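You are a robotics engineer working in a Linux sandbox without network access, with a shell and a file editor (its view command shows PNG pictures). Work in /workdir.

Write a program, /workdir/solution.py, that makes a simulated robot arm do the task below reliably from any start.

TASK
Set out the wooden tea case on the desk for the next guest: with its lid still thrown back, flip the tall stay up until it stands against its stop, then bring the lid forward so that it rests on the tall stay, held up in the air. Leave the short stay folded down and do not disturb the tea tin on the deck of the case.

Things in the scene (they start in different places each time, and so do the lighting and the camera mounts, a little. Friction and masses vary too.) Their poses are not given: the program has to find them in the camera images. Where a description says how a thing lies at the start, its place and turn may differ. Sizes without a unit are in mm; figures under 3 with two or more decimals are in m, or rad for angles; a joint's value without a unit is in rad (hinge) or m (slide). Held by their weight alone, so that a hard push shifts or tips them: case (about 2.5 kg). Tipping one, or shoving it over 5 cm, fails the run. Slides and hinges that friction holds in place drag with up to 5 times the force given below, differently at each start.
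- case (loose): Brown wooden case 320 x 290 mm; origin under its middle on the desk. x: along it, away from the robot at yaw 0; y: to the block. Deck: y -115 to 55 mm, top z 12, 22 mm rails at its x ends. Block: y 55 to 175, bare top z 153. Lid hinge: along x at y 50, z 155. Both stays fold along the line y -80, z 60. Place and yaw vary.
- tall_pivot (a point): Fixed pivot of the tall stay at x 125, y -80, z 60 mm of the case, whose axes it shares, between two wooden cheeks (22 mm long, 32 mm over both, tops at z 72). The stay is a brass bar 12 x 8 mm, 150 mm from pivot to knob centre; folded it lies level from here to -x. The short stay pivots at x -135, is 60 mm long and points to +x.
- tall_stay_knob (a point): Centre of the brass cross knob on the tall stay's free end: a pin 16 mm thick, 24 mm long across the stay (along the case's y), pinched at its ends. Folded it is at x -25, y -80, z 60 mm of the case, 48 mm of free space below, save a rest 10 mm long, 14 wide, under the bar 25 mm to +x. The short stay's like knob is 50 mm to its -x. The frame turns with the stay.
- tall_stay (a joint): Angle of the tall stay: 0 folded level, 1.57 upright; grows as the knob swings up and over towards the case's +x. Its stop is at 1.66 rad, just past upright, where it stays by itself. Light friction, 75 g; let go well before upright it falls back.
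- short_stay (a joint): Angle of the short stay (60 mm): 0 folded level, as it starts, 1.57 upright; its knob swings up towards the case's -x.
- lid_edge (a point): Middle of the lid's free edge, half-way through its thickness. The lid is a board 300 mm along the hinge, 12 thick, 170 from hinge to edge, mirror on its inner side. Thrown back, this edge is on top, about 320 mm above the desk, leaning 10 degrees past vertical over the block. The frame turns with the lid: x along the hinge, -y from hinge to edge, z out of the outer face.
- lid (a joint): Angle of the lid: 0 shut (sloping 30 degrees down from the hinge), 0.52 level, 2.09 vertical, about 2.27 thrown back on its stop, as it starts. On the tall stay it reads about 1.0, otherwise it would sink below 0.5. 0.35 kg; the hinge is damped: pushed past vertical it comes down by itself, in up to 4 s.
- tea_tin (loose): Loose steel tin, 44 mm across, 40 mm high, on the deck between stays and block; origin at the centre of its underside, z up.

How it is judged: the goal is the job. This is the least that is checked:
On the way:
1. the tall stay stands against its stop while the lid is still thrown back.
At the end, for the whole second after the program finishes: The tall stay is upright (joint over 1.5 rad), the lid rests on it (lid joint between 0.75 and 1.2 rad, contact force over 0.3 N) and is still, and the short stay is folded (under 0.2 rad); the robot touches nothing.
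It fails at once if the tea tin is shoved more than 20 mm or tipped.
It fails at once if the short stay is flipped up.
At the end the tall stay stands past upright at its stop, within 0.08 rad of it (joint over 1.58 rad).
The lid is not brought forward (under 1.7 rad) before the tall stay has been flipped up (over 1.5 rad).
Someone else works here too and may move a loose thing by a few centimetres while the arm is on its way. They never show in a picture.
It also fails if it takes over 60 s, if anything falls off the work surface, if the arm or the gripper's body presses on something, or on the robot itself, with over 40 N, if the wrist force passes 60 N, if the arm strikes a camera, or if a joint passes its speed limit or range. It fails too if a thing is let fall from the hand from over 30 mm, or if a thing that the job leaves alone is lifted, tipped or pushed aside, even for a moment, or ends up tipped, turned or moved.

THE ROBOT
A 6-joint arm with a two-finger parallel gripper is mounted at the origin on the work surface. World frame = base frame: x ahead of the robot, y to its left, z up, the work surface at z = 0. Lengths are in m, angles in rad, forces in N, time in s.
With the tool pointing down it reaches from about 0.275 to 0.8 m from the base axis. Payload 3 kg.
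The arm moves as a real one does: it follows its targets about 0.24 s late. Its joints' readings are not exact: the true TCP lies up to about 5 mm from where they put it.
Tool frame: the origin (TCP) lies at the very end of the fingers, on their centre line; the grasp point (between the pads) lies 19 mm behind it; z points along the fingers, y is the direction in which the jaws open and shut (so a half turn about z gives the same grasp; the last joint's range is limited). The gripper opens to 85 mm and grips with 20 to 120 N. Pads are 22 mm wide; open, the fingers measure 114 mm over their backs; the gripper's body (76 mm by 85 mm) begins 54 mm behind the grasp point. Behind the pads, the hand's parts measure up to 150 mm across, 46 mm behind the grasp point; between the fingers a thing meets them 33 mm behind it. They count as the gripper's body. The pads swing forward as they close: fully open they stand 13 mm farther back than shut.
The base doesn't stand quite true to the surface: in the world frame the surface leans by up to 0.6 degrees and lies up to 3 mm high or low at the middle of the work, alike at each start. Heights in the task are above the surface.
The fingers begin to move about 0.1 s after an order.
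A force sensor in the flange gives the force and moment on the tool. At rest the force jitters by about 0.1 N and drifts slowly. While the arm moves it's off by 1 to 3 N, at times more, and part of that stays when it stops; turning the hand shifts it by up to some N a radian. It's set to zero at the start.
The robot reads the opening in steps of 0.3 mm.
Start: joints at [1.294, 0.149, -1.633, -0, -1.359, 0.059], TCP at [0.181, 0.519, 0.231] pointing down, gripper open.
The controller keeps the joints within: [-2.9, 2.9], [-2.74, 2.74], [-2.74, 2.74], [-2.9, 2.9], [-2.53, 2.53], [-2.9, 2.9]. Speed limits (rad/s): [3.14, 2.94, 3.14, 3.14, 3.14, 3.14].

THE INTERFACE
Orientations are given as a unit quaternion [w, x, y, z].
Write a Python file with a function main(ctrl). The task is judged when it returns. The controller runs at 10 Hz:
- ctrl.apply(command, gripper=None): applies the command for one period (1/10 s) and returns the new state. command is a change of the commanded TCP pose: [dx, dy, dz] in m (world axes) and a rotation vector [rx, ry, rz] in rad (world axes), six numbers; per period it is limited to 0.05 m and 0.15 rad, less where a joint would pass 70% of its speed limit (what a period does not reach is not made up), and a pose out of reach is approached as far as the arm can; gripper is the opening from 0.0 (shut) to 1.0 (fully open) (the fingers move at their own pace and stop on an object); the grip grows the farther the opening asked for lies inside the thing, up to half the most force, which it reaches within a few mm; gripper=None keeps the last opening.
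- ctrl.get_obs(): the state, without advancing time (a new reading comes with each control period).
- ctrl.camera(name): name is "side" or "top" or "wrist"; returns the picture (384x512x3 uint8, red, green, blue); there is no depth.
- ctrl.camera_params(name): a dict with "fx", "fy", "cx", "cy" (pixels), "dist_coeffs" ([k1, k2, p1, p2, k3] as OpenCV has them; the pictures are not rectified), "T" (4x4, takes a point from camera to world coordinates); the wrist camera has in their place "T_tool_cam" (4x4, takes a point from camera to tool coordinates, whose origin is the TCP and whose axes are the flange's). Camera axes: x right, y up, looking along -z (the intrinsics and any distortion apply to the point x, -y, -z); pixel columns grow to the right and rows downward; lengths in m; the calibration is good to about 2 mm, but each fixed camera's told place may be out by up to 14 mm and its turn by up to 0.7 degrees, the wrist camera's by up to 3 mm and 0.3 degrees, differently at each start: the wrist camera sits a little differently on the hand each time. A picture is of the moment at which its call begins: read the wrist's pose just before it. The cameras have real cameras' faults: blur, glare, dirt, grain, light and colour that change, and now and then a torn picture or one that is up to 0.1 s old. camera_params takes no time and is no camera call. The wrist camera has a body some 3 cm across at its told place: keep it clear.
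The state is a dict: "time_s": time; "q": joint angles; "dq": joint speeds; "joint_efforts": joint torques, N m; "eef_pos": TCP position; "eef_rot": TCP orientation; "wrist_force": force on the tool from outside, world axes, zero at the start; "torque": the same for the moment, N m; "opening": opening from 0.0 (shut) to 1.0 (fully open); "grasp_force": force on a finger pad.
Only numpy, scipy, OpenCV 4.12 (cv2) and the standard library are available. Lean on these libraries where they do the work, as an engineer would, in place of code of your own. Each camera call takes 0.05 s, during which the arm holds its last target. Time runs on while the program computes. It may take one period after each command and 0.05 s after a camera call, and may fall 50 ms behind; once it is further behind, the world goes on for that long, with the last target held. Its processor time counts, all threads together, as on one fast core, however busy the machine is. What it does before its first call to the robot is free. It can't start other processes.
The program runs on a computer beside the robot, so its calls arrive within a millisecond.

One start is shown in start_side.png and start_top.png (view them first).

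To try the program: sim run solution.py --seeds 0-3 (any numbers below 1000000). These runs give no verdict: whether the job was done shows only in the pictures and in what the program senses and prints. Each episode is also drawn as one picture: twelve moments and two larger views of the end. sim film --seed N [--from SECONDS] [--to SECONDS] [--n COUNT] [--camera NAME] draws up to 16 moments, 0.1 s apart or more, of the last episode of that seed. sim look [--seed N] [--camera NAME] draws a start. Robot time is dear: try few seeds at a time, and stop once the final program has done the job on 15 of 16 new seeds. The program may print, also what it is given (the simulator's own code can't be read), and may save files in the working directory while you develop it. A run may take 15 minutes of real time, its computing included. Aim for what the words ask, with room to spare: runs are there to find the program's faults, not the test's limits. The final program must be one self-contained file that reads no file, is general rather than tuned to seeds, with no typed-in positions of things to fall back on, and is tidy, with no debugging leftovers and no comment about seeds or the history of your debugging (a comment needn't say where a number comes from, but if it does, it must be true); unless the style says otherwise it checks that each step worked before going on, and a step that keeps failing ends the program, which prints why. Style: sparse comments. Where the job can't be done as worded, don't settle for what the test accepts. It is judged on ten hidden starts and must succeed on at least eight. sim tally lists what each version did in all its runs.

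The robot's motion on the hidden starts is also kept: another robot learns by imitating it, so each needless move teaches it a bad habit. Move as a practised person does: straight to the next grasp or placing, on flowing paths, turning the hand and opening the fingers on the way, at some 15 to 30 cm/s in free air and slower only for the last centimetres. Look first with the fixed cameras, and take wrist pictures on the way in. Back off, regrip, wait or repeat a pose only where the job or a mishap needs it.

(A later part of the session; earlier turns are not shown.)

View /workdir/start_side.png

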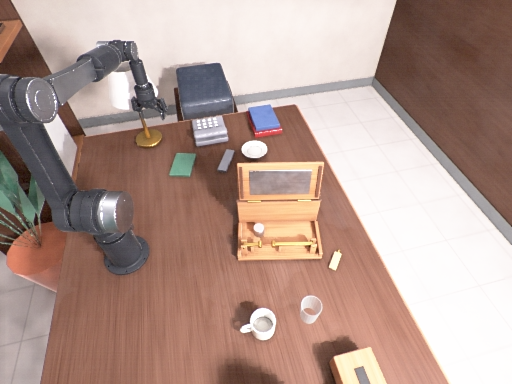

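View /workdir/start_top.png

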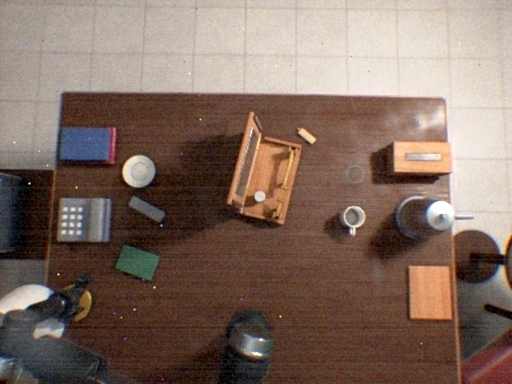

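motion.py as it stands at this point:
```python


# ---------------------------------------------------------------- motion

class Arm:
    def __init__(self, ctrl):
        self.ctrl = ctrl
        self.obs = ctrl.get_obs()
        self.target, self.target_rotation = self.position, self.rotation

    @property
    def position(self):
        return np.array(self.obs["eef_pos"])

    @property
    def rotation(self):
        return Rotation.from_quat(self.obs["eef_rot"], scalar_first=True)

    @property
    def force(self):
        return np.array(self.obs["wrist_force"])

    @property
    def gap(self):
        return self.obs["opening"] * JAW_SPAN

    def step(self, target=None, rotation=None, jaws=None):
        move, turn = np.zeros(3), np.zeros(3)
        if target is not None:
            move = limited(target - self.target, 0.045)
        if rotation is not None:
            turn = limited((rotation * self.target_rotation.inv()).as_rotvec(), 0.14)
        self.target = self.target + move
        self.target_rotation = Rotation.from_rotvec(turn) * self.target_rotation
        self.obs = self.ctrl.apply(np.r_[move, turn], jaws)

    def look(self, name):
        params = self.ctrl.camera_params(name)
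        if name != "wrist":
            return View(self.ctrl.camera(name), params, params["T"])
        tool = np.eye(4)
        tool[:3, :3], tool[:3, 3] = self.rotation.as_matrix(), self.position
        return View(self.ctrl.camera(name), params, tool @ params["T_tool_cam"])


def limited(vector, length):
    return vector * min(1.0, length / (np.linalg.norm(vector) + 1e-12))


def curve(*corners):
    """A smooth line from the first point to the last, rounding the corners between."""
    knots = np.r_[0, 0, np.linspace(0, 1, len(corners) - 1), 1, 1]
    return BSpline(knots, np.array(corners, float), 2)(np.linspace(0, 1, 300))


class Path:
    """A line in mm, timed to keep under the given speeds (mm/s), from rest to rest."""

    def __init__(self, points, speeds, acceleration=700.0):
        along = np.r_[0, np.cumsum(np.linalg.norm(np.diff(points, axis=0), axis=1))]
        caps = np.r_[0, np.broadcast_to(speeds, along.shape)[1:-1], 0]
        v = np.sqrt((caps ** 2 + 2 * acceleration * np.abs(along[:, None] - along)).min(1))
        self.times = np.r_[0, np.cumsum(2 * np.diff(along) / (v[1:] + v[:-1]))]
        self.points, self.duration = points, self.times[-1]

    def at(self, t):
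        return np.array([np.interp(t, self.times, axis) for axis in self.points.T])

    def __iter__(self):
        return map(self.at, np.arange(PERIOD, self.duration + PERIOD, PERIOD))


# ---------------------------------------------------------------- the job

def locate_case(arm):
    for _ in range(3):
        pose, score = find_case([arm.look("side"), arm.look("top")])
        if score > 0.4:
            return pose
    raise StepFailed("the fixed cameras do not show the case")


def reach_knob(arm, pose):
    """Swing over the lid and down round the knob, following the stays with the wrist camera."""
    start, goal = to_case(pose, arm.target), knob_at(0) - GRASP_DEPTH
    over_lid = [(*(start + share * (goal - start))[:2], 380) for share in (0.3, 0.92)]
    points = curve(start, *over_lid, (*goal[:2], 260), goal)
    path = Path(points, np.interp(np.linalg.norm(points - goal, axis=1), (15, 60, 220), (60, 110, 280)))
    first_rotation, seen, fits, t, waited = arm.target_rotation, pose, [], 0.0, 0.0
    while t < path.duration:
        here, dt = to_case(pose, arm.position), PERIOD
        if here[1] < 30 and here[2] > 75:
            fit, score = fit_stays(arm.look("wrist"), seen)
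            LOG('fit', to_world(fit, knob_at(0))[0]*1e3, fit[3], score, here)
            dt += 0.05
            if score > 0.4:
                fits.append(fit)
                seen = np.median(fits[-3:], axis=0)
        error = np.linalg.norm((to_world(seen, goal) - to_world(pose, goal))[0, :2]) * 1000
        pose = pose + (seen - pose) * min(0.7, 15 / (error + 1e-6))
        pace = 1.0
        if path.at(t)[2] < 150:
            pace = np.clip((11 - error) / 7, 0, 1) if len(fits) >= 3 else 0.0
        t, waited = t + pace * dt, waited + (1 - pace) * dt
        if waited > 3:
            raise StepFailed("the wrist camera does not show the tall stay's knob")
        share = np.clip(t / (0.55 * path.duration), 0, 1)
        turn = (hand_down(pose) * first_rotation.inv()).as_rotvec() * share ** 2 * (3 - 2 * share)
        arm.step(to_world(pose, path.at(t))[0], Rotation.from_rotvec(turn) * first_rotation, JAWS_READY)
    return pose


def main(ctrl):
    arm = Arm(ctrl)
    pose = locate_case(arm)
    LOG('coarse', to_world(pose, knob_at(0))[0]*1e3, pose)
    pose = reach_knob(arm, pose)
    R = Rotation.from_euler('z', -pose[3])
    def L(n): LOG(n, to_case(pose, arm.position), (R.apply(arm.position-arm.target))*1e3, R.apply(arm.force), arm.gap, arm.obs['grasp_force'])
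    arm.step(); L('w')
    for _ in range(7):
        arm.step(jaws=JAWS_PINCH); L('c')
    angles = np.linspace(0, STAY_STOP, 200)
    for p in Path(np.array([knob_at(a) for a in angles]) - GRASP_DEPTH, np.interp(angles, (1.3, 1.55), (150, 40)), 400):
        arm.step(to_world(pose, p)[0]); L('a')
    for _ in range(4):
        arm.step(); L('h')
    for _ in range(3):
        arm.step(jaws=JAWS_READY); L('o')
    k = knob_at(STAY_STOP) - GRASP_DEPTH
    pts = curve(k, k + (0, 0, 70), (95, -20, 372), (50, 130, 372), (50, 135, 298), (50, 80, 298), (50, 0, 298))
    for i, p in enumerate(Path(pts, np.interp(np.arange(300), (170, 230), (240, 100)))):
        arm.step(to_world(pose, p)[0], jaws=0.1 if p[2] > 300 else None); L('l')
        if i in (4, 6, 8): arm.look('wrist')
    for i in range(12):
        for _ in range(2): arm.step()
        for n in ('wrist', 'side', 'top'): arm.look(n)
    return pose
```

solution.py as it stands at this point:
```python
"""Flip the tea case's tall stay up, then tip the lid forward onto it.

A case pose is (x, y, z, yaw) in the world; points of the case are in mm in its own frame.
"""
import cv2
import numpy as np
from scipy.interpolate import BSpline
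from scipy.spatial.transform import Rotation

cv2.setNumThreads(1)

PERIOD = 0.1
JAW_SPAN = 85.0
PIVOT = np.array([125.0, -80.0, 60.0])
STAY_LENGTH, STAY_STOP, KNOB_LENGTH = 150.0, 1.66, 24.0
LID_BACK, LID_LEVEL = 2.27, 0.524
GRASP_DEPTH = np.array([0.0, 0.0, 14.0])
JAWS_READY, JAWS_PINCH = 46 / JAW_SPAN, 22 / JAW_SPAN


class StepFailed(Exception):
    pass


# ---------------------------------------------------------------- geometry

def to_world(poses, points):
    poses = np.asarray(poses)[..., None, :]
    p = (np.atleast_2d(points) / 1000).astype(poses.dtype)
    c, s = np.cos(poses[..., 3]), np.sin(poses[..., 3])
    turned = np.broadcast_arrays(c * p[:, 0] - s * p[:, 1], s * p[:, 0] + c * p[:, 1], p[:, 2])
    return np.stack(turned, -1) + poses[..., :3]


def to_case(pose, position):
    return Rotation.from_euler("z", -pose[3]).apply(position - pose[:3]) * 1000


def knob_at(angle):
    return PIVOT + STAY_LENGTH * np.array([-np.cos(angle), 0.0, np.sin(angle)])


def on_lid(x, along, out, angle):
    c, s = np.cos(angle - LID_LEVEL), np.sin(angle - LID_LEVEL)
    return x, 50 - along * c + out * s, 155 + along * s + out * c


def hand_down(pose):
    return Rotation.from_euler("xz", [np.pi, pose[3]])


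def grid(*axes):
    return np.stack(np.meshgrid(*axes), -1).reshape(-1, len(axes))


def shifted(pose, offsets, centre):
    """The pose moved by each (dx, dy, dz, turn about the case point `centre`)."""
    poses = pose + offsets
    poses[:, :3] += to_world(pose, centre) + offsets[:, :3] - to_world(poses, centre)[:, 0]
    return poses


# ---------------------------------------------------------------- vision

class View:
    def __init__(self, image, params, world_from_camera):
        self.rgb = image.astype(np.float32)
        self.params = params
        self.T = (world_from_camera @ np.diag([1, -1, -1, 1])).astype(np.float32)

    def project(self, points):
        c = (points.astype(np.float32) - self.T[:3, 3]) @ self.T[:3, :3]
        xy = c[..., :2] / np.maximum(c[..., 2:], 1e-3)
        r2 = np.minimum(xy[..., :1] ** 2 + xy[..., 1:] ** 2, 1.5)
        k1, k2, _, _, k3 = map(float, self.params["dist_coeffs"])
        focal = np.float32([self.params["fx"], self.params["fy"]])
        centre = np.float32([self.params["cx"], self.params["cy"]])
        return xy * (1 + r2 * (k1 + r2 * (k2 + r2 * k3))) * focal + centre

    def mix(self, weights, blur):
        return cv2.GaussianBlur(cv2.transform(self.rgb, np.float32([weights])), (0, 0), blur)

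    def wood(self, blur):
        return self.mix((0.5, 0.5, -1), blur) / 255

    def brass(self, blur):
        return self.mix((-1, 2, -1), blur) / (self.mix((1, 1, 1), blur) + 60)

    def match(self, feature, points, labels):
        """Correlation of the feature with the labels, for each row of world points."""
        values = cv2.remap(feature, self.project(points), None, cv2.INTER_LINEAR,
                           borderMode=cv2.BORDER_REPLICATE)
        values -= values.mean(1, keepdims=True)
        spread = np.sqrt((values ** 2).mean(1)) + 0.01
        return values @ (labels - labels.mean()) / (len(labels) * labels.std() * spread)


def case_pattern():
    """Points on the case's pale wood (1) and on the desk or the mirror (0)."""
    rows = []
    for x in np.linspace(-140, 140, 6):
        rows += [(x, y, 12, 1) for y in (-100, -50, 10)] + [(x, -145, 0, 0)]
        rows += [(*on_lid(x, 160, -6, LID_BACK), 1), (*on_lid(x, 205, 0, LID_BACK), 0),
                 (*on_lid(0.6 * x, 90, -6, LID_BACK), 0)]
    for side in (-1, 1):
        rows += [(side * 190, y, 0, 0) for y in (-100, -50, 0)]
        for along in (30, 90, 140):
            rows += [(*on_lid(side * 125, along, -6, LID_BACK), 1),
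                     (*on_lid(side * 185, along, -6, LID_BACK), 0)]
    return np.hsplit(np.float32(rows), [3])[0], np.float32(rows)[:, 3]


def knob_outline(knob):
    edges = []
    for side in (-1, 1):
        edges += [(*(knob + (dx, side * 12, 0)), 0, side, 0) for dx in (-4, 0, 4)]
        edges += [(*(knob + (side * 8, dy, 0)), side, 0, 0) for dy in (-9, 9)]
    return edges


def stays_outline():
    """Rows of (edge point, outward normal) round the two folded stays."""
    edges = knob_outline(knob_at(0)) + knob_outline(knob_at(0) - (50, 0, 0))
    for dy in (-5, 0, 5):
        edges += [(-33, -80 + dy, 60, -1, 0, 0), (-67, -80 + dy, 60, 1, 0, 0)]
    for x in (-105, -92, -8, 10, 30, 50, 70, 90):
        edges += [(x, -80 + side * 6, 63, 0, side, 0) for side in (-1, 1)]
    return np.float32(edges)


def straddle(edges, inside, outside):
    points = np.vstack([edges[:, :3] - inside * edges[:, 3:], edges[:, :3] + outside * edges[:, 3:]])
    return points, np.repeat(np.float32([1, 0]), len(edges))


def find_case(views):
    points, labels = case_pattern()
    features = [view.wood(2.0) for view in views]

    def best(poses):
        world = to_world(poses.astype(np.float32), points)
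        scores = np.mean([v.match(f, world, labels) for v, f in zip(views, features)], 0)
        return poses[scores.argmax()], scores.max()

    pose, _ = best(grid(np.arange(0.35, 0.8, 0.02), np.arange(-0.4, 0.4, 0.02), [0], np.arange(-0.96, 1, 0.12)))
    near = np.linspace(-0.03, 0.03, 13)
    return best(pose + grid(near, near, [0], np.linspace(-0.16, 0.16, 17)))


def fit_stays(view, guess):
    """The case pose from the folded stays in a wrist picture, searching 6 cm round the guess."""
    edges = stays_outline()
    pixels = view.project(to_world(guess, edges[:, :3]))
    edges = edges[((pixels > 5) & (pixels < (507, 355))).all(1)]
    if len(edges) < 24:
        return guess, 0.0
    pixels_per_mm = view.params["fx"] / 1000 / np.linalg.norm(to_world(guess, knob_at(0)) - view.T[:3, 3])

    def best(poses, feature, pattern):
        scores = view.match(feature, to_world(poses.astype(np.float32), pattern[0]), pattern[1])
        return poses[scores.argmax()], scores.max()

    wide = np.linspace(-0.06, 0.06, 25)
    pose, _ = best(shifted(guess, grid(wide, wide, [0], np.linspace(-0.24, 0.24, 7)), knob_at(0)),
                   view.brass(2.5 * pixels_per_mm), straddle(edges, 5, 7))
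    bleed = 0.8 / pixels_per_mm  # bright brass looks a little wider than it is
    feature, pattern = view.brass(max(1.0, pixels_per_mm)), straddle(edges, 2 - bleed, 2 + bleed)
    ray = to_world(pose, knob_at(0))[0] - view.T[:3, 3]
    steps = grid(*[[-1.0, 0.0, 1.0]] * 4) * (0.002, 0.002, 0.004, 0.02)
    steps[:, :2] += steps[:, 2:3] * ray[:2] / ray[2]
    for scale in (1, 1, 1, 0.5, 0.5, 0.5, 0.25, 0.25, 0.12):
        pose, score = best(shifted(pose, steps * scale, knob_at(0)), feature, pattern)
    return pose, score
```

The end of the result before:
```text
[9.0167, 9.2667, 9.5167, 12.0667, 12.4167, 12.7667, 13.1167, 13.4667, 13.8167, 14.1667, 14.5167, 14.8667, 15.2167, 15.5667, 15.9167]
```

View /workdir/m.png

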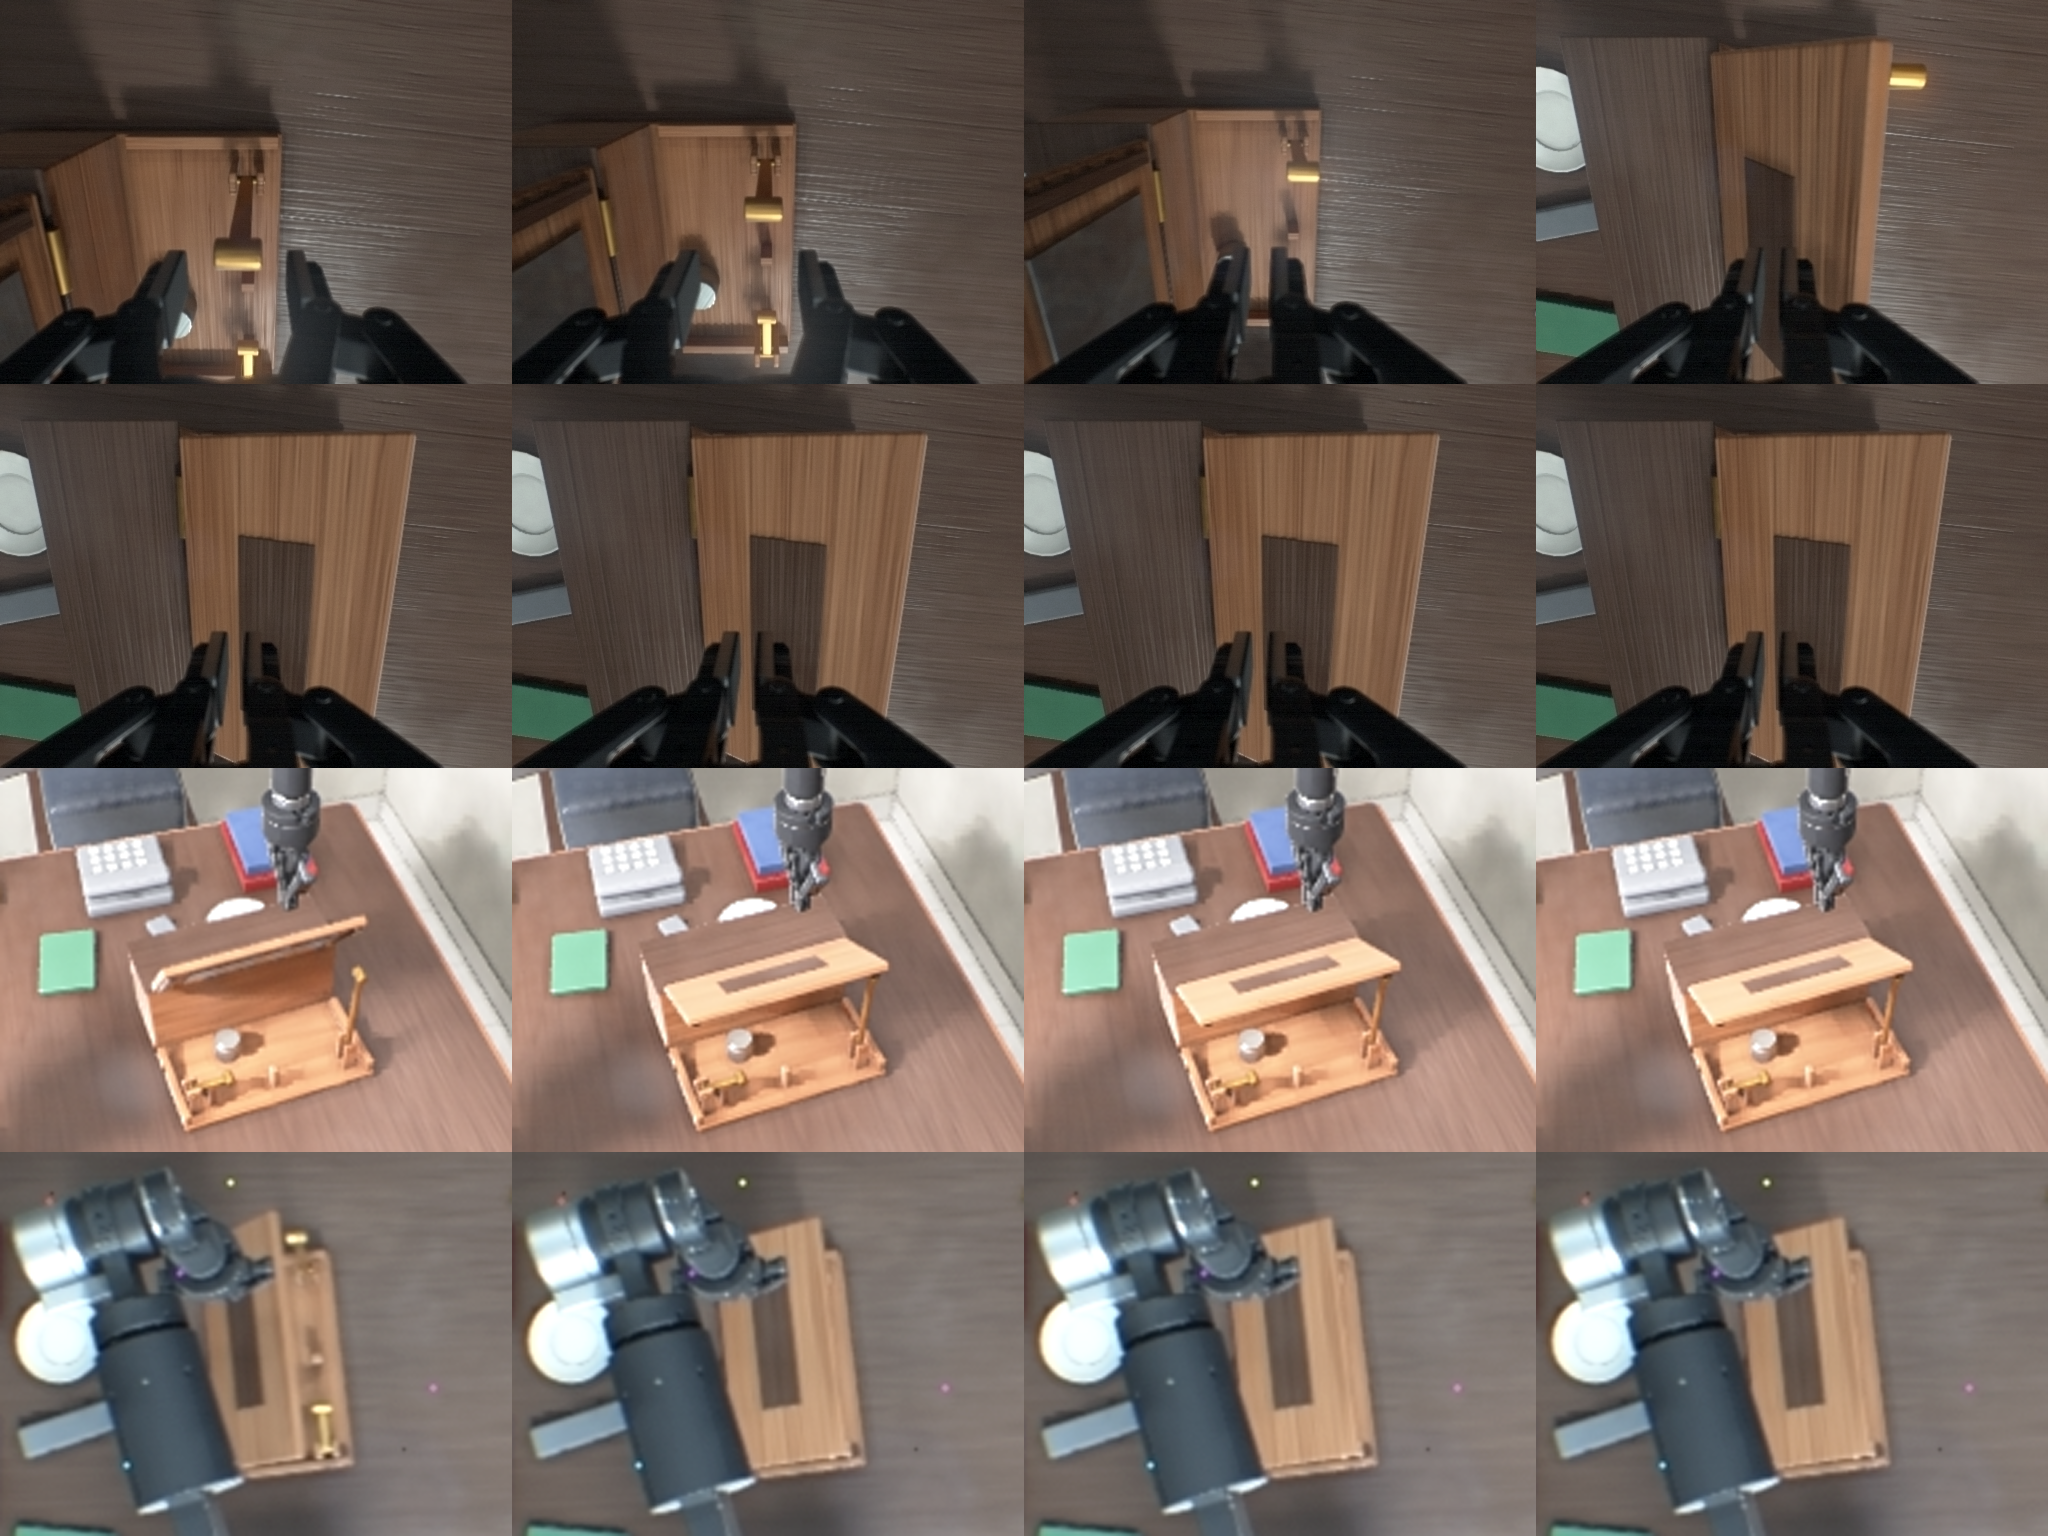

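```bash
cd /workdir; python3 - <<'E'
from vision import *
import pickle
from scipy.optimize import least_squares
pose,D,S=pickle.load(open('data/r_69042.pkl','rb'))
d=[d for d in D if d[0]=='wrist'][-1]; v=View(d[2],d[3],d[4])
for a in (1.0,0.97):
  for px in [(180,52),(415,51),(377,320),(238,152),(315,161),(308,285),(192,270)]:
    r=least_squares(lambda p:v.project(to_world(pose,on_lid(p[0],p[1],6,a)))[0]-px,[50,80],diff_step=1e-3);print(a,px,r.x.round(1))
print(pose)
E
```

```text
1.0 (180, 52) [148.8   2.7]
1.0 (415, 51) [145.2 166.8]
1.0 (377, 320) [-35.6 166.2]
1.0 (238, 152) [76.5 52.1]
1.0 (315, 161) [ 76.4 112.6]
1.0 (308, 285) [-22.1 112.7]
1.0 (192, 270) [-40.6  -0.1]
0.97 (180, 52) [148.8   2.5]
0.97 (415, 51) [145.5 166.4]
0.97 (377, 320) [-39.4 165.8]
0.97 (238, 152) [76.1 51. ]
0.97 (315, 161) [ 75.5 111.5]
0.97 (308, 285) [-24.4 111.6]
0.97 (192, 270) [-40.6  -0.3]
[0.56666595 0.14807698 0.00720368 0.09999999]
```

```bash
cd /workdir; python3 - <<'E'
s=open('vision.py').read()
s=s.replace("JAWS_READY, JAWS_PINCH = 46 / JAW_SPAN, 22 / JAW_SPAN","JAWS_READY, JAWS_PINCH, JAWS_PUSH = np.array([46.0, 23.0, 8.0]) / JAW_SPAN")
s+='''

def standing_knob(view, pose):
    """How far along the case the knob is from its place at the stop (mm), and the match."""
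    points, labels = straddle(np.float32(knob_outline(knob_at(STAY_STOP))), 3, 4)
    offsets = grid(np.arange(-30.0, 31, 1.5), np.arange(-9.0, 10, 1.5), [0])
    world = to_world(pose, (offsets[:, None] + points).reshape(-1, 3)).reshape(len(offsets), -1, 3)
    scores = view.match(view.brass(2.5), world, labels)
    return offsets[scores.argmax(), 0], scores.max()


def lid_angle(view, pose):
    """The lid's angle from the outline of its pale outer face and dark inlay, and the match."""
    edges = [(x, 170, 0, 0, 1, 0) for x in range(0, 141, 20)]
    edges += [(x, 0, 0, 0, -1, 0) for x in (40, 60, 140)]
    edges += [(150, along, 0, 1, 0, 0) for along in (60, 100, 140)]
    edges += [(x, along, 0, 0, side, 0) for x in (35, 50, 65) for along, side in ((55, 1), (115, -1))]
    edges += [(80, along, 0, -1, 0, 0) for along in (70, 85, 100)]
    face, labels = straddle(np.float32(edges), 3, 3)
    angles = np.arange(0.0, 1.9, 0.02)
    lids = np.vstack([np.column_stack(on_lid(face[:, 0], face[:, 1], 6, angle)) for angle in angles])
    near = np.linspace(-0.008, 0.008, 7)
    poses = (pose + grid(near, near, [0], [0])).astype(np.float32)
    scores = view.match(view.wood(2.5), to_world(poses, lids).reshape(-1, len(face), 3), labels)
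    return angles[scores.argmax() % len(angles)], scores.max()
'''
open('vision.py','w').write(s)
m=open('motion.py').read()
m=m[:m.index("def reach_knob")]+'''def reach_knob(arm, pose):
    """Swing over the lid and down round the knob, following the stays with the wrist camera."""
    start, goal = to_case(pose, arm.target), knob_at(0) - GRASP_DEPTH
    if start[1] > 0:
        over_lid = [(*(start + share * (goal - start))[:2], 380) for share in (0.3, 0.92)]
        points = curve(start, *over_lid, (*goal[:2], 260), goal)
    else:
        points = curve(start, (*goal[:2], start[2]), goal)
    path = Path(points, np.interp(np.linalg.norm(points - goal, axis=1), (15, 60, 220), (60, 110, 280)))
    first_rotation, seen, fits, t, waited = arm.target_rotation, pose, [], 0.0, 0.0
    while t < path.duration:
        here, dt = to_case(pose, arm.position), PERIOD
        if here[1] < 30 and here[2] > 70:
            fit, score = fit_stays(arm.look("wrist"), seen)
            LOG('fit', to_world(fit, knob_at(0))[0]*1e3, fit[3], score, here)
            dt += 0.05
            if score > 0.4:
                fit[2] = np.clip(fit[2], -0.008, 0.008)
                fits.append(fit)
                seen = np.median(fits[-3:], axis=0)
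        error = np.linalg.norm((to_world(seen, goal) - to_world(pose, goal))[0, :2]) * 1000
        pose = pose + (seen - pose) * min(0.7, 15 / (error + 1e-6))
        pace = 1.0
        if path.at(t)[2] < 150:
            pace = np.clip((11 - error) / 7, 0, 1) if len(fits) >= 3 else 0.0
        t, waited = t + pace * dt, waited + (1 - pace) * dt
        if waited > 3:
            raise StepFailed("the wrist camera does not show the tall stay's knob")
        share = np.clip(t / (0.55 * path.duration), 0, 1)
        turn = (hand_down(pose) * first_rotation.inv()).as_rotvec() * share ** 2 * (3 - 2 * share)
        arm.step(to_world(pose, path.at(t))[0], Rotation.from_rotvec(turn) * first_rotation, JAWS_READY)
        if here[2] > 100:
            unloaded = arm.force
        elif np.linalg.norm(arm.force - unloaded) > 12:
            raise StepFailed("the fingers met something beside the knob")
    return pose


def pinch_knob(arm):
    arm.step()
    for _ in range(8):
        arm.step(jaws=JAWS_PINCH)
        if arm.obs["grasp_force"] > 5 and abs(arm.gap - KNOB_LENGTH) < 3:
            return
    raise StepFailed("the fingers did not find the knob")


def swing_stay(arm, pose):
    """Carry the knob round the pivot, the pin turning between the pads, and let go at the stop."""
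    angles = np.linspace(0, STAY_STOP + 0.02, 200)
    arc = np.array([knob_at(angle) for angle in angles]) - GRASP_DEPTH
    for point in Path(arc, np.interp(angles, (1.35, 1.62), (150, 45)), acceleration=400):
        arm.step(to_world(pose, point)[0])
        if arm.obs["grasp_force"] < 2:
            raise StepFailed("the knob slipped from the fingers")
    for _ in range(5):
        arm.step()
        if to_case(pose, arm.position)[0] > knob_at(STAY_STOP)[0] + 1:
            break
    for _ in range(2):
        arm.step(jaws=JAWS_READY)


def tip_lid(arm, pose):
    """Rise, checking that the stay stands, hook over the lid and push it past vertical."""
    start = to_case(pose, arm.target)
    stay_seen = start[2] > 280
    over = [(*start[:2], max(265, start[2] + 60)), (95, max(-20, start[1] + 20), 372), (50, 135, 372)]
    points = curve(start, *over, (50, 142, 298), (50, 80, 298), (50, 0, 298))
    path, t = Path(points, np.interp(np.linspace(0, 1, len(points)), (0.6, 0.8), (240, 110))), 0.0
    while t < path.duration:
        height = to_case(pose, arm.position)[2]
        if not stay_seen and height > 205:
            offset, score = standing_knob(arm.look("wrist"), pose)
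            LOG('knob', offset, score, height)
            stay_seen, t = score > 0.5 and abs(offset) < 12, t + 0.05
            if not stay_seen and height > 290:
                return False
        t += PERIOD
        arm.step(to_world(pose, path.at(t))[0], jaws=JAWS_PUSH if stay_seen and height > 240 else None)
    return True


def watch_lid(arm, pose):
    """Wait for the lid to come to rest; gives its angle, or None if it is not seen to."""
    angles, deadline = [], arm.obs["time_s"] + 6
    while arm.obs["time_s"] < deadline:
        arm.step()
        angle, score = lid_angle(arm.look("wrist"), pose)
        LOG('lid', angle, score)
        angles = angles + [angle] if score > 0.45 else []
        if len(angles) >= 4 and np.ptp(angles[-4:]) < 0.05 and angle < 1.2:
            return angle
    return None


def back_off(arm, pose):
    for _ in range(2):
        arm.step(jaws=JAWS_READY)
    start = to_case(pose, arm.target)
    for point in Path(np.linspace(start, (*start[:2], max(start[2] + 40, 200)), 50), 200):
        arm.step(to_world(pose, point)[0])


def set_out_case(arm):
    pose = locate_case(arm)
    LOG('coarse', to_world(pose, knob_at(0))[0]*1e3, pose)
    for attempts_left in (2, 1, 0):
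        try:
            pose = reach_knob(arm, pose)
            pinch_knob(arm)
            swing_stay(arm, pose)
            if tip_lid(arm, pose):
                break
            raise StepFailed("the tall stay does not stand at its stop")
        except StepFailed as failure:
            back_off(arm, pose)
            if not attempts_left:
                raise
            print(f"Trying again: {failure}.")
    angle = watch_lid(arm, pose)
    if angle is None:
        print("Trying again: the lid has not come forward.")
        tip_lid(arm, pose)
        angle = watch_lid(arm, pose)
    if angle is None:
        raise StepFailed("the lid was not seen to settle on the tall stay")
    if angle < 0.75:
        raise StepFailed("the lid sank past the tall stay")
    print(f"Done: the lid rests on the tall stay at {angle:.2f} rad.")


def main(ctrl):
    try:
        set_out_case(Arm(ctrl))
    except StepFailed as failure:
        print(f"Stopped: {failure}.")
'''
open('motion.py','w').write(m)
E
cat > dbg.py <<'E'

import pickle as _pk
np.set_printoptions(precision=1,suppress=True,linewidth=170)
_T=[0];_D=[];_S=[];_L=[];_P=[None];_A=[]
def LOG(*a): _L.append((_T[0],)+a)
_look=Arm.look;_step=Arm.step;_main=main
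def look(s,n):
    v=_look(s,n);_D.append((n,s.obs['time_s'],v.rgb.astype(np.uint8),v.params,v.T@np.diag([1,-1,-1,1])));return v
def step(s,*a,**k):
    import sys
    _step(s,*a,**k);_T[0]=s.obs['time_s'];_S.append((sys._getframe(1).f_code.co_name,s.target,s.obs));_A[:]=[s]
Arm.look=look;Arm.step=step
_sw=swing_stay
def swing_stay(a,p): _P[0]=p; return _sw(a,p)
def main(ctrl):
    key=int(abs(ctrl.camera_params('top')['T'][:3].sum())*1e6)%100000
    print('key',key)
    try:
        _main(ctrl); _A[0].look('side'); _A[0].look('top')
    finally: _pk.dump((_P[0],_D,_S,_L),open('data/s_%d.pkl'%key,'wb'))
E
cat > rep.py <<'E'
import sys,pickle
from vision import *
np.set_printoptions(precision=1,suppress=True,linewidth=170)
full='-v' in sys.argv
for k in [a for a in sys.argv[1:] if a!='-v']:
    pose,D,S,L=pickle.load(open(f'data/s_{k}.pkl','rb')); print('==',k,(pose*[1e3,1e3,1e3,57.3]))
    F=[l for l in L if l[1]=='fit']; kn=to_world(pose,knob_at(0))[0]*1e3
    print('coarse err',[l[2]-kn for l in L if l[1]=='coarse'], 'min score %.2f'%min(f[4] for f in F))
    print(' dx',np.array([f[2][0]-kn[0] for f in F]));print(' dy',np.array([f[2][1]-kn[1] for f in F]));print(' z',np.array([f[2][2] for f in F]))
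    print(' ',[(l[1],)+tuple(round(float(x),2) for x in l[2:]) for l in L if l[1] in('knob','lid')])
    R=Rotation.from_euler('z',-pose[3]); f0=[o['wrist_force'] for n,t,o in S if n=='pinch_knob'][0]
    for ph in('pinch_knob','swing_stay','tip_lid'):
        X=[(t,o) for n,t,o in S if n==ph]; f=np.array([R.apply(o['wrist_force']-f0) for t,o in X])
        print(' ',ph,'t %.1f'%X[-1][1]['time_s'],f.min(0),f.max(0),'grip',np.array([o['grasp_force'] for t,o in X])[[-3 if len(X)>2 else -1]])
    X=[o for n,t,o in S if n=='swing_stay'][-7:]
    print('  end x',np.array([to_case(pose,o['eef_pos'])[0] for o in X]),'Fx',np.array([R.apply(o['wrist_force']-f0)[0] for o in X]),'z %.1f'%to_case(pose,X[-1]['eef_pos'])[2])
    if full:
        for n,t,o in S: print(n,'%.2f'%o['time_s'],to_case(pose,o['eef_pos']),R.apply(o['wrist_force']-f0),'%.1f %.1f'%(o['opening']*85,o['grasp_force']))
E
cat > go.sh <<'E'
cat vision.py motion.py dbg.py > dev.py; sim run dev.py --seeds $1 > out.txt; cat out.txt; python3 rep.py $(awk '/key/{print $2}' out.txt)
E
sh go.sh 2-5
```

```text
seed 2: ran (13.38 s, 0.13 s of it while the program computed)
  peaks (forces smoothed over 0.04 s; joint_speed as a share of its limit): {'wrist_N': 16.83, 'joint_speed': 0.2}
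  printed:
    key 45406
    Done: the lid rests on the tall stay at 1.16 rad.
seed 3: ran (13.94 s, 0.09 s of it while the program computed)
  peaks (forces smoothed over 0.04 s; joint_speed as a share of its limit): {'wrist_N': 15.3, 'joint_speed': 0.22}
  printed:
    key 9337
    Done: the lid rests on the tall stay at 1.08 rad.
seed 4: ran (14.16 s, 0.11 s of it while the program computed)
  peaks (forces smoothed over 0.04 s; joint_speed as a share of its limit): {'wrist_N': 14.6, 'joint_speed': 0.19}
  printed:
    key 91185
    Done: the lid rests on the tall stay at 1.14 rad.
seed 5: ran (13.67 s, 0.12 s of it while the program computed)
  peaks (forces smoothed over 0.04 s; joint_speed as a share of its limit): {'wrist_N': 16.87, 'joint_speed': 0.2}
  printed:
    key 35363
    Done: the lid rests on the tall stay at 1.10 rad.
seed 2 drawn, picture: /workdir/pics/film_11_2.png
seed 3 drawn, picture: /workdir/pics/film_11_3.png
seed 4 drawn, picture: /workdir/pics/film_11_4.png
seed 5 drawn, picture: /workdir/pics/film_11_5.png
4 run
== 45406 [547.3  44.1   8.   -5.7]
coarse err [array([14.3, 20.3, -8. ])] min score 0.42
 dx [-0.8  1.3  2.   3.1  3.8  0.5  3.2 -2.3  1.7  0.3  0.6  0.2 -0.4]
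 dy [ 3.   3.3  1.2  0.3 -0.5 -0.4 -0.8  0.  -0.3 -0.3  0.  -0.1  0.1]
 z [80.5 88.  87.5 86.5 83.5 72.5 78.5 64.5 73.5 64.5 69.5 68.5 67. ]
  [('knob', -4.5, 0.67, 207.13), ('lid', 0.02, 0.35), ('lid', 1.3, 0.38), ('lid', 1.22, 0.65), ('lid', 1.18, 0.66), ('lid', 1.16, 0.66), ('lid', 1.16, 0.66), ('lid', 1.16, 0.66)]
  pinch_knob t 5.2 [-1.7 -1.8 -1. ] [0.  0.4 8.8] grip [0.]
  swing_stay t 7.8 [-10.2  -2.1  -9.8] [ 3.1  2.7 14.6] grip [18.1]
  tip_lid t 10.9 [-1.6 -1.4 -2.3] [0.8 1.7 1.1] grip [0.]
  end x [117.1 124.6 131.2 136.5 139.4 140.3 140.8] Fx [ -2.5  -3.   -2.2  -2.1  -7.6 -10.2  -1.8] z 199.1
== 9337 [ 562.9 -110.8    6.2   10.2]
coarse err [array([ 2.2, 10.8, -6.2])] min score 0.53
 dx [ 0.8  2.   4.   2.   3.5  3.7  1.7  1.2  1.1  1.   1.1 -0.5 -0.1]
 dy [ 3.5  3.5  3.3  1.2  1.3  0.8  0.5  0.1  0.1 -0.1  0.1 -0.4  0. ]
 z [79.5 82.5 88.  77.  78.5 78.  71.5 69.5 69.5 68.5 68.  65.5 66. ]
  [('knob', -3.0, 0.77, 207.18), ('lid', 0.06, 0.3), ('lid', 1.26, 0.36), ('lid', 1.26, 0.58), ('lid', 1.08, 0.64), ('lid', 1.08, 0.64), ('lid', 1.08, 0.64), ('lid', 1.08, 0.64)]
  pinch_knob t 5.6 [ 0.  -0.2 -0.2] [0.7 5.8 6.5] grip [0.]
  swing_stay t 8.3 [-7.4 -5.1 -6.9] [ 4.3  6.  13.9] grip [19.3]
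  tip_lid t 11.5 [-0.8 -1.3 -1.1] [1.  2.  1.4] grip [0.1]
  end x [122.4 129.4 135.1 138.5 139.5 140.3 140.6] Fx [-1.8 -1.7 -0.8 -5.6 -7.3 -7.4 -0.2] z 198.7
== 91185 [570.9 112.8   3.2  15.3]
coarse err [array([-9.9, 12.2, -3.2])] min score 0.59
 dx [-0.2  1.   1.4  2.2  3.8  1.1  1.1  1.1  0.4  0.5  1.1 -0.2 -0. ]
 dy [ 4.2  3.4  1.6  1.2 -3.6  0.3 -0.   0.   0.   0.   0.1 -0.2 -0. ]
 z [80.5 81.5 76.5 77.5 50.5 69.  67.  67.5 65.  65.  65.5 63.  63. ]
  [('knob', -1.5, 0.79, 207.49), ('lid', 1.6, 0.37), ('lid', 1.48, 0.46), ('lid', 1.28, 0.6), ('lid', 1.14, 0.61), ('lid', 1.14, 0.61), ('lid', 1.22, 0.61), ('lid', 1.22, 0.61), ('lid', 1.14, 0.61), ('lid', 1.22, 0.61), ('lid', 1.14, 0.61), ('lid', 1.14, 0.61), ('lid', 1.14, 0.61), ('lid', 1.14, 0.61)]
  pinch_knob t 5.1 [-1.3  0.  -0.4] [0.  5.3 4.9] grip [0.]
  swing_stay t 7.7 [ -7.3  -4.9 -10.4] [ 4.6  6.1 12.8] grip [20.]
  tip_lid t 10.8 [-1.6 -0.7 -2. ] [0.8 2.3 1. ] grip [0.1]
  end x [115.9 123.2 129.8 135.7 139.5 140.5 141. ] Fx [-1.4 -1.9 -2.  -0.9 -6.2 -7.3 -0.3] z 199.1
== 35363 [611.   -9.2   3.5 -22.9]
coarse err [array([-1. , 19.2, -3.5])] min score 0.50
 dx [-2.2 -1.   0.6  1.7  2.7  2.7  2.7  2.3  2.8  0.5  0.7  1.5 -0.4  0.3 -0. ]
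 dy [ 2.8  3.6  2.   0.9 -0.9 -1.8 -2.2 -1.9 -1.8 -0.8 -0.4 -0.9  0.1 -0.2  0. ]
 z [80.5 84.5 82.5 88.  86.5 79.5 78.5 73.5 72.5 66.5 65.5 67.  63.5 64.  63.5]
  [('knob', -1.5, 0.81, 207.42), ('lid', 0.04, 0.28), ('lid', 0.08, 0.28), ('lid', 1.22, 0.58), ('lid', 1.1, 0.73), ('lid', 1.1, 0.73), ('lid', 1.12, 0.73), ('lid', 1.1, 0.73)]
  pinch_knob t 5.4 [-0.6 -5.7  0. ] [0.4 0.  9.3] grip [0.]
  swing_stay t 8.1 [-8.1 -6.1 -9.6] [ 4.7  5.2 13.9] grip [20.1]
  tip_lid t 11.2 [-1.7 -1.8 -1.2] [1.9 1.6 1.1] grip [0.1]
  end x [123.7 130.2 135.8 138.4 140.2 141.  141.2] Fx [-1.1 -1.3 -1.5 -7.4 -7.8 -8.1  0.3] z 199.2
```

```bash
cd /workdir; python3 rep.py -v 45406 | sed -n '/pinch_knob [0-9]/,/tip_lid [0-9]/p' | head -40; cat > t2.py <<'E'
from vision import *
import pickle,glob
np.set_printoptions(precision=2,suppress=True,linewidth=170)
ims=[]
for f in sorted(glob.glob('data/s_*')):
    pose,D,S,L=pickle.load(open(f,'rb'))
    d=[d for d in D if d[0]=='wrist'][-1]; v=View(d[2],d[3],d[4])
    print(f,pose[2],[np.array(lid_angle(v,pose*[1,1,0,1]+[0,0,z,0])) for z in(-.006,-.003,0,.003,.006)])
    im=d[2][...,::-1].copy()
    p=pose*[1,1,0,1]
    for q in ([(150,0),(150,170),(0,170),(0,0)],[(80,55),(80,115),(0,115),(0,55)]):
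        u=v.project(to_world(p,[on_lid(x,a,6,1.0) for x,a in q])); cv2.polylines(im,[np.int32(u*8)],True,(0,255,0),1,cv2.LINE_AA,3)
    ims.append(im)
cv2.imwrite('m.png',np.vstack([np.hstack(ims[:2]),np.hstack(ims[2:4])]))
E
python3 t2.py
```

View /workdir/m.png

```text
pinch_knob 4.88 [-24.9 -79.8  50.8] [0. 0. 0.] 45.9 0.0
pinch_knob 4.98 [-25.  -79.9  48.4] [-0.8  0.1 -1. ] 45.9 0.0
pinch_knob 5.08 [-24.9 -79.9  47.4] [-0.6  0.4 -0.8] 32.7 0.0
pinch_knob 5.18 [-24.6 -79.9  47.3] [-1.7 -1.8  8.8] 23.4 17.3
swing_stay 5.28 [-24.5 -79.9  47.3] [-2.4 -2.   9.6] 23.4 17.8
swing_stay 5.38 [-24.6 -79.9  47.3] [-2.4 -2.1  9.1] 23.4 17.8
swing_stay 5.48 [-24.5 -79.9  47.3] [-1.6 -1.5  8.9] 23.4 17.7
swing_stay 5.58 [-26.1 -80.   48.5] [ 3.1  2.7 -1.8] 23.4 17.2
swing_stay 5.68 [-28.1 -80.2  56.8] [ 1.3  0.8 -4. ] 23.4 17.2
swing_stay 5.78 [-25.7 -80.   71.1] [-5.1 -1.6 -1.7] 23.4 17.2
swing_stay 5.88 [-19.6 -79.5  87. ] [-3.9 -1.6 -2.1] 23.4 17.2
swing_stay 5.98 [-13.2 -79.4 102.1] [-5.   0.7 -1.7] 23.4 17.2
swing_stay 6.08 [ -6.3 -79.4 116.2] [-5.4  2.2 -1.3] 23.4 17.3
swing_stay 6.18 [  2.9 -79.2 131.7] [ 0.7  2.6 -5. ] 23.4 16.9
swing_stay 6.28 [ 13.1 -79.2 146.5] [ 1.1  0.2 -5.3] 23.4 16.9
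swing_stay 6.38 [ 22.6 -79.3 157.8] [ 0.6  1.  -6.4] 23.4 16.8
swing_stay 6.48 [ 33.3 -79.4 167.7] [ 0.9  1.1 -6.1] 23.4 16.7
swing_stay 6.58 [ 45.  -79.5 176.6] [ 1.3 -0.2 -7.7] 23.4 16.5
swing_stay 6.68 [ 57.5 -79.5 184.3] [ 0.6 -0.5 -9.3] 23.4 16.4
swing_stay 6.78 [ 70.7 -79.6 190.6] [ 0.9 -0.4 -9.8] 23.4 16.2
swing_stay 6.88 [ 84.2 -79.6 195.4] [ 0.7  0.1 -8.9] 23.4 16.0
swing_stay 6.98 [ 97.  -79.6 198.8] [-0.3 -0.6 -8.8] 23.4 15.9
swing_stay 7.08 [108.  -79.7 200.6] [-1.8 -0.3 -9.1] 23.4 15.8
swing_stay 7.18 [117.1 -79.8 201.5] [-2.5 -0.2 -8.5] 23.4 15.7
swing_stay 7.28 [124.6 -79.8 201.7] [-3.  -0.9 -1. ] 23.4 16.4
swing_stay 7.38 [131.2 -79.8 201.5] [-2.2 -0.5  6.8] 23.4 17.2
swing_stay 7.48 [136.5 -79.8 201.1] [-2.1 -1.   7.7] 23.4 17.4
swing_stay 7.58 [139.4 -79.7 200.8] [-7.6  1.5 14.6] 23.4 18.1
swing_stay 7.68 [140.3 -79.6 200.8] [-10.2   2.6  14. ] 23.4 18.0
swing_stay 7.78 [140.8 -79.7 199.1] [-1.8 -0.  -0.6] 36.5 0.0
tip_lid 7.88 [140.7 -79.6 197.5] [-1.3 -0.1 -0.7] 45.9 0.0
data/s_35363.pkl 0.0035477988656688 [array([1.06, 0.64]), array([1.08, 0.69]), array([1.1 , 0.71]), array([1.1 , 0.73]), array([1.12, 0.73])]
data/s_45406.pkl 0.007994080387401811 [array([1.04, 0.56]), array([1.06, 0.62]), array([1.08, 0.66]), array([1.08, 0.67]), array([1.16, 0.67])]
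data/s_91185.pkl 0.0031851701713624804 [array([1.04, 0.73]), array([1.06, 0.71]), array([1.12, 0.68]), array([1.14, 0.61]), array([0.84, 0.59])]
data/s_9337.pkl 0.00617999961736248 [array([1.02, 0.57]), array([1.04, 0.62]), array([1.06, 0.64]), array([1.06, 0.65]), array([1.08, 0.64])]
```

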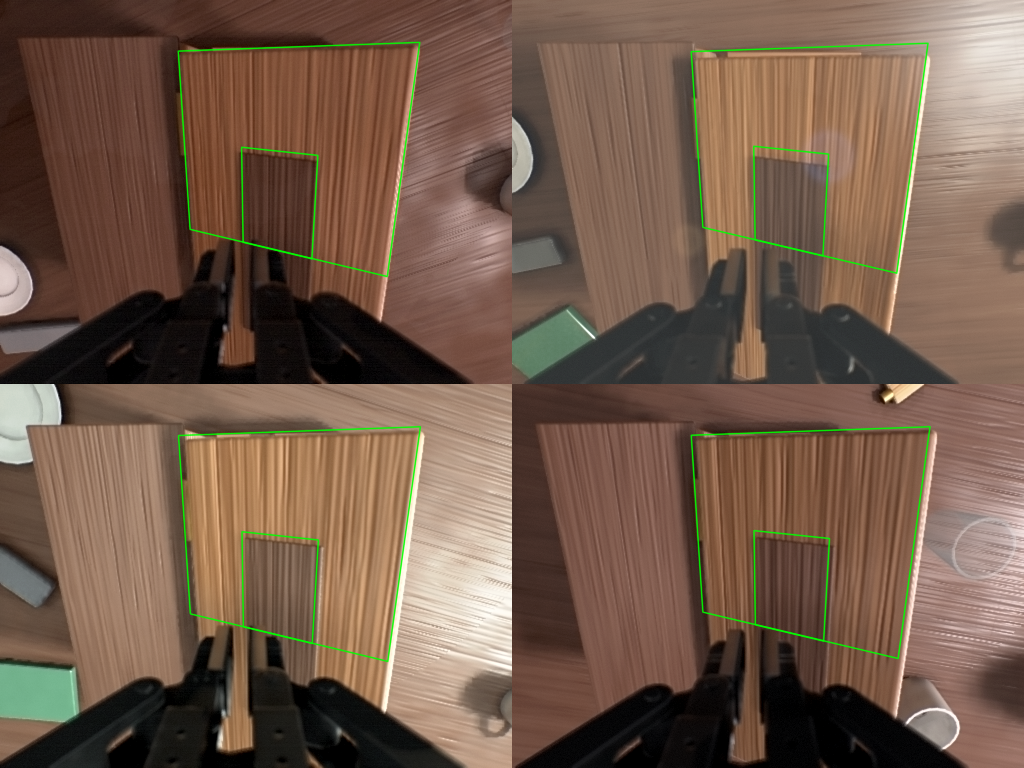

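```bash
cd /workdir; python3 - <<'E'
s=open('vision.py').read()
s=s.replace("edges += [(*(knob + (dx, side * 12, 0)), 0, side, 0) for dx in (-4, 0, 4)]","edges += [(*(knob + (dx, side * 12, dz)), 0, side, 0) for dx, dz in ((-2, 7.5), (2, 7.5), (5, 6))]")
s=s.replace("(x, -80 + side * 6, 63, 0, side, 0)","(x, -80 + side * 6, 64, 0, side, 0)")
s=s.replace("""    edges = [(x, 170, 0, 0, 1, 0) for x in range(0, 141, 20)]
    edges += [(x, 0, 0, 0, -1, 0) for x in (40, 60, 140)]
    edges += [(150, along, 0, 1, 0, 0) for along in (60, 100, 140)]
    edges += [(x, along, 0, 0, side, 0) for x in (35, 50, 65) for along, side in ((55, 1), (115, -1))]
    edges += [(80, along, 0, -1, 0, 0) for along in (70, 85, 100)]
""","""    edges = [(x, 170, -6, 0, 1, 0) for x in range(0, 141, 20)]
    edges += [(x, 0, 6, 0, -1, 0) for x in (20, 40, 60, 140)]
    edges += [(150, along, 6, 1, 0, 0) for along in (100, 130, 160)]
    edges += [(x, along, 6, 0, side, 0) for x in (25, 40, 55, 70) for along, side in ((55, 1), (115, -1))]
    edges += [(80, along, 6, -1, 0, 0) for along in (70, 85, 100)]
""")
s=s.replace("on_lid(face[:, 0], face[:, 1], 6, angle)","on_lid(*face.T, angle)")
s=s.replace("near = np.linspace(-0.008, 0.008, 7)","near = np.linspace(-0.008, 0.008, 9)")
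open('vision.py','w').write(s)
E
cat > t3.py <<'E'
from vision import *
import pickle,glob,time
np.set_printoptions(precision=2,suppress=True,linewidth=170)
for f in sorted(glob.glob('data/s_*')):
    pose,D,S,L=pickle.load(open(f,'rb'))
    ts=[l[0] for l in L if l[1]=='fit'][-5:]
    W=[View(*d[2:]) for d in D if d[0]=='wrist' and d[1] in ts]
    R=[fit_stays(v,pose*[1,1,0,1]) for v in W]
    print(f,np.array([r[0][2]*1e3 for r in R]),np.array([r[1] for r in R]))
    p=np.median([r[0] for r in R[-3:]],0)
    d=[d for d in D if d[0]=='wrist'][-1]; v=View(*d[2:]);t=time.process_time();lid_angle(v,p);t=time.process_time()-t
    print('  ',t,[np.array(lid_angle(v,p+[0,0,z,0])) for z in(-.006,-.003,0,.003,.006)])
E
python3 t3.py
cat > shift.py <<'E'
from vision import *
import pickle,sys
for k in sys.argv[1:]:
    pose,D,S,L=pickle.load(open(f'data/s_{k}.pkl','rb'))
    V=[View(*d[2:]) for d in D if d[0]=='side']
    G=np.stack(np.meshgrid(np.arange(-230,230.),np.arange(-10,-190.,-1),[30]),-1).reshape(-1,3)
    I=[cv2.remap(v.wood(.5),v.project(to_world(pose,G)).reshape(180,460,2),None,cv2.INTER_CUBIC) for v in (V[0],V[-1])]
    o=[]
    for x0 in (50,320):
        m=cv2.matchTemplate(I[0],I[1][70:135,x0:x0+90],cv2.TM_CCOEFF_NORMED);_,s,_,l=cv2.minMaxLoc(m);o.append((x0-l[0],l[1]-70,round(s,2)))
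    print(k,'case shift mm',o)
E
python3 shift.py 45406 9337 91185 35363
```

```text
data/s_35363.pkl [3.48 5.   2.48 1.   0.48] [0.66 0.65 0.67 0.68 0.68]
   0.02968000100000001 [array([1.06, 0.68]), array([1.08, 0.71]), array([1.08, 0.72]), array([1.1 , 0.71]), array([1.12, 0.67])]
data/s_45406.pkl [9.48 2.52 6.   6.   4.48] [0.59 0.61 0.61 0.54 0.56]
   0.027990881000000023 [array([1.06, 0.65]), array([1.08, 0.65]), array([1.08, 0.63]), array([1.14, 0.6 ]), array([1.14, 0.57])]
data/s_91185.pkl [2.48 3.   2.52 1.   1.  ] [0.69 0.7  0.7  0.7  0.69]
   0.02276102900000021 [array([1. , 0.7]), array([0.94, 0.65]), array([0.9, 0.6]), array([0.86, 0.58]), array([0.84, 0.57])]
data/s_9337.pkl [7.52 7.52 6.48 4.48 4.  ] [0.66 0.66 0.68 0.67 0.66]
   0.021049708000000056 [array([1.02, 0.62]), array([1.04, 0.63]), array([1.04, 0.61]), array([1.04, 0.58]), array([1.1 , 0.53])]
45406 case shift mm [(-2, -2, 1.0), (-2, -3, 1.0)]
9337 case shift mm [(0, -5, 0.99), (0, -4, 0.98)]
91185 case shift mm [(-1, -6, 0.93), (1, -5, 0.95)]
35363 case shift mm [(1, -1, 0.92), (0, 0, 0.97)]
```

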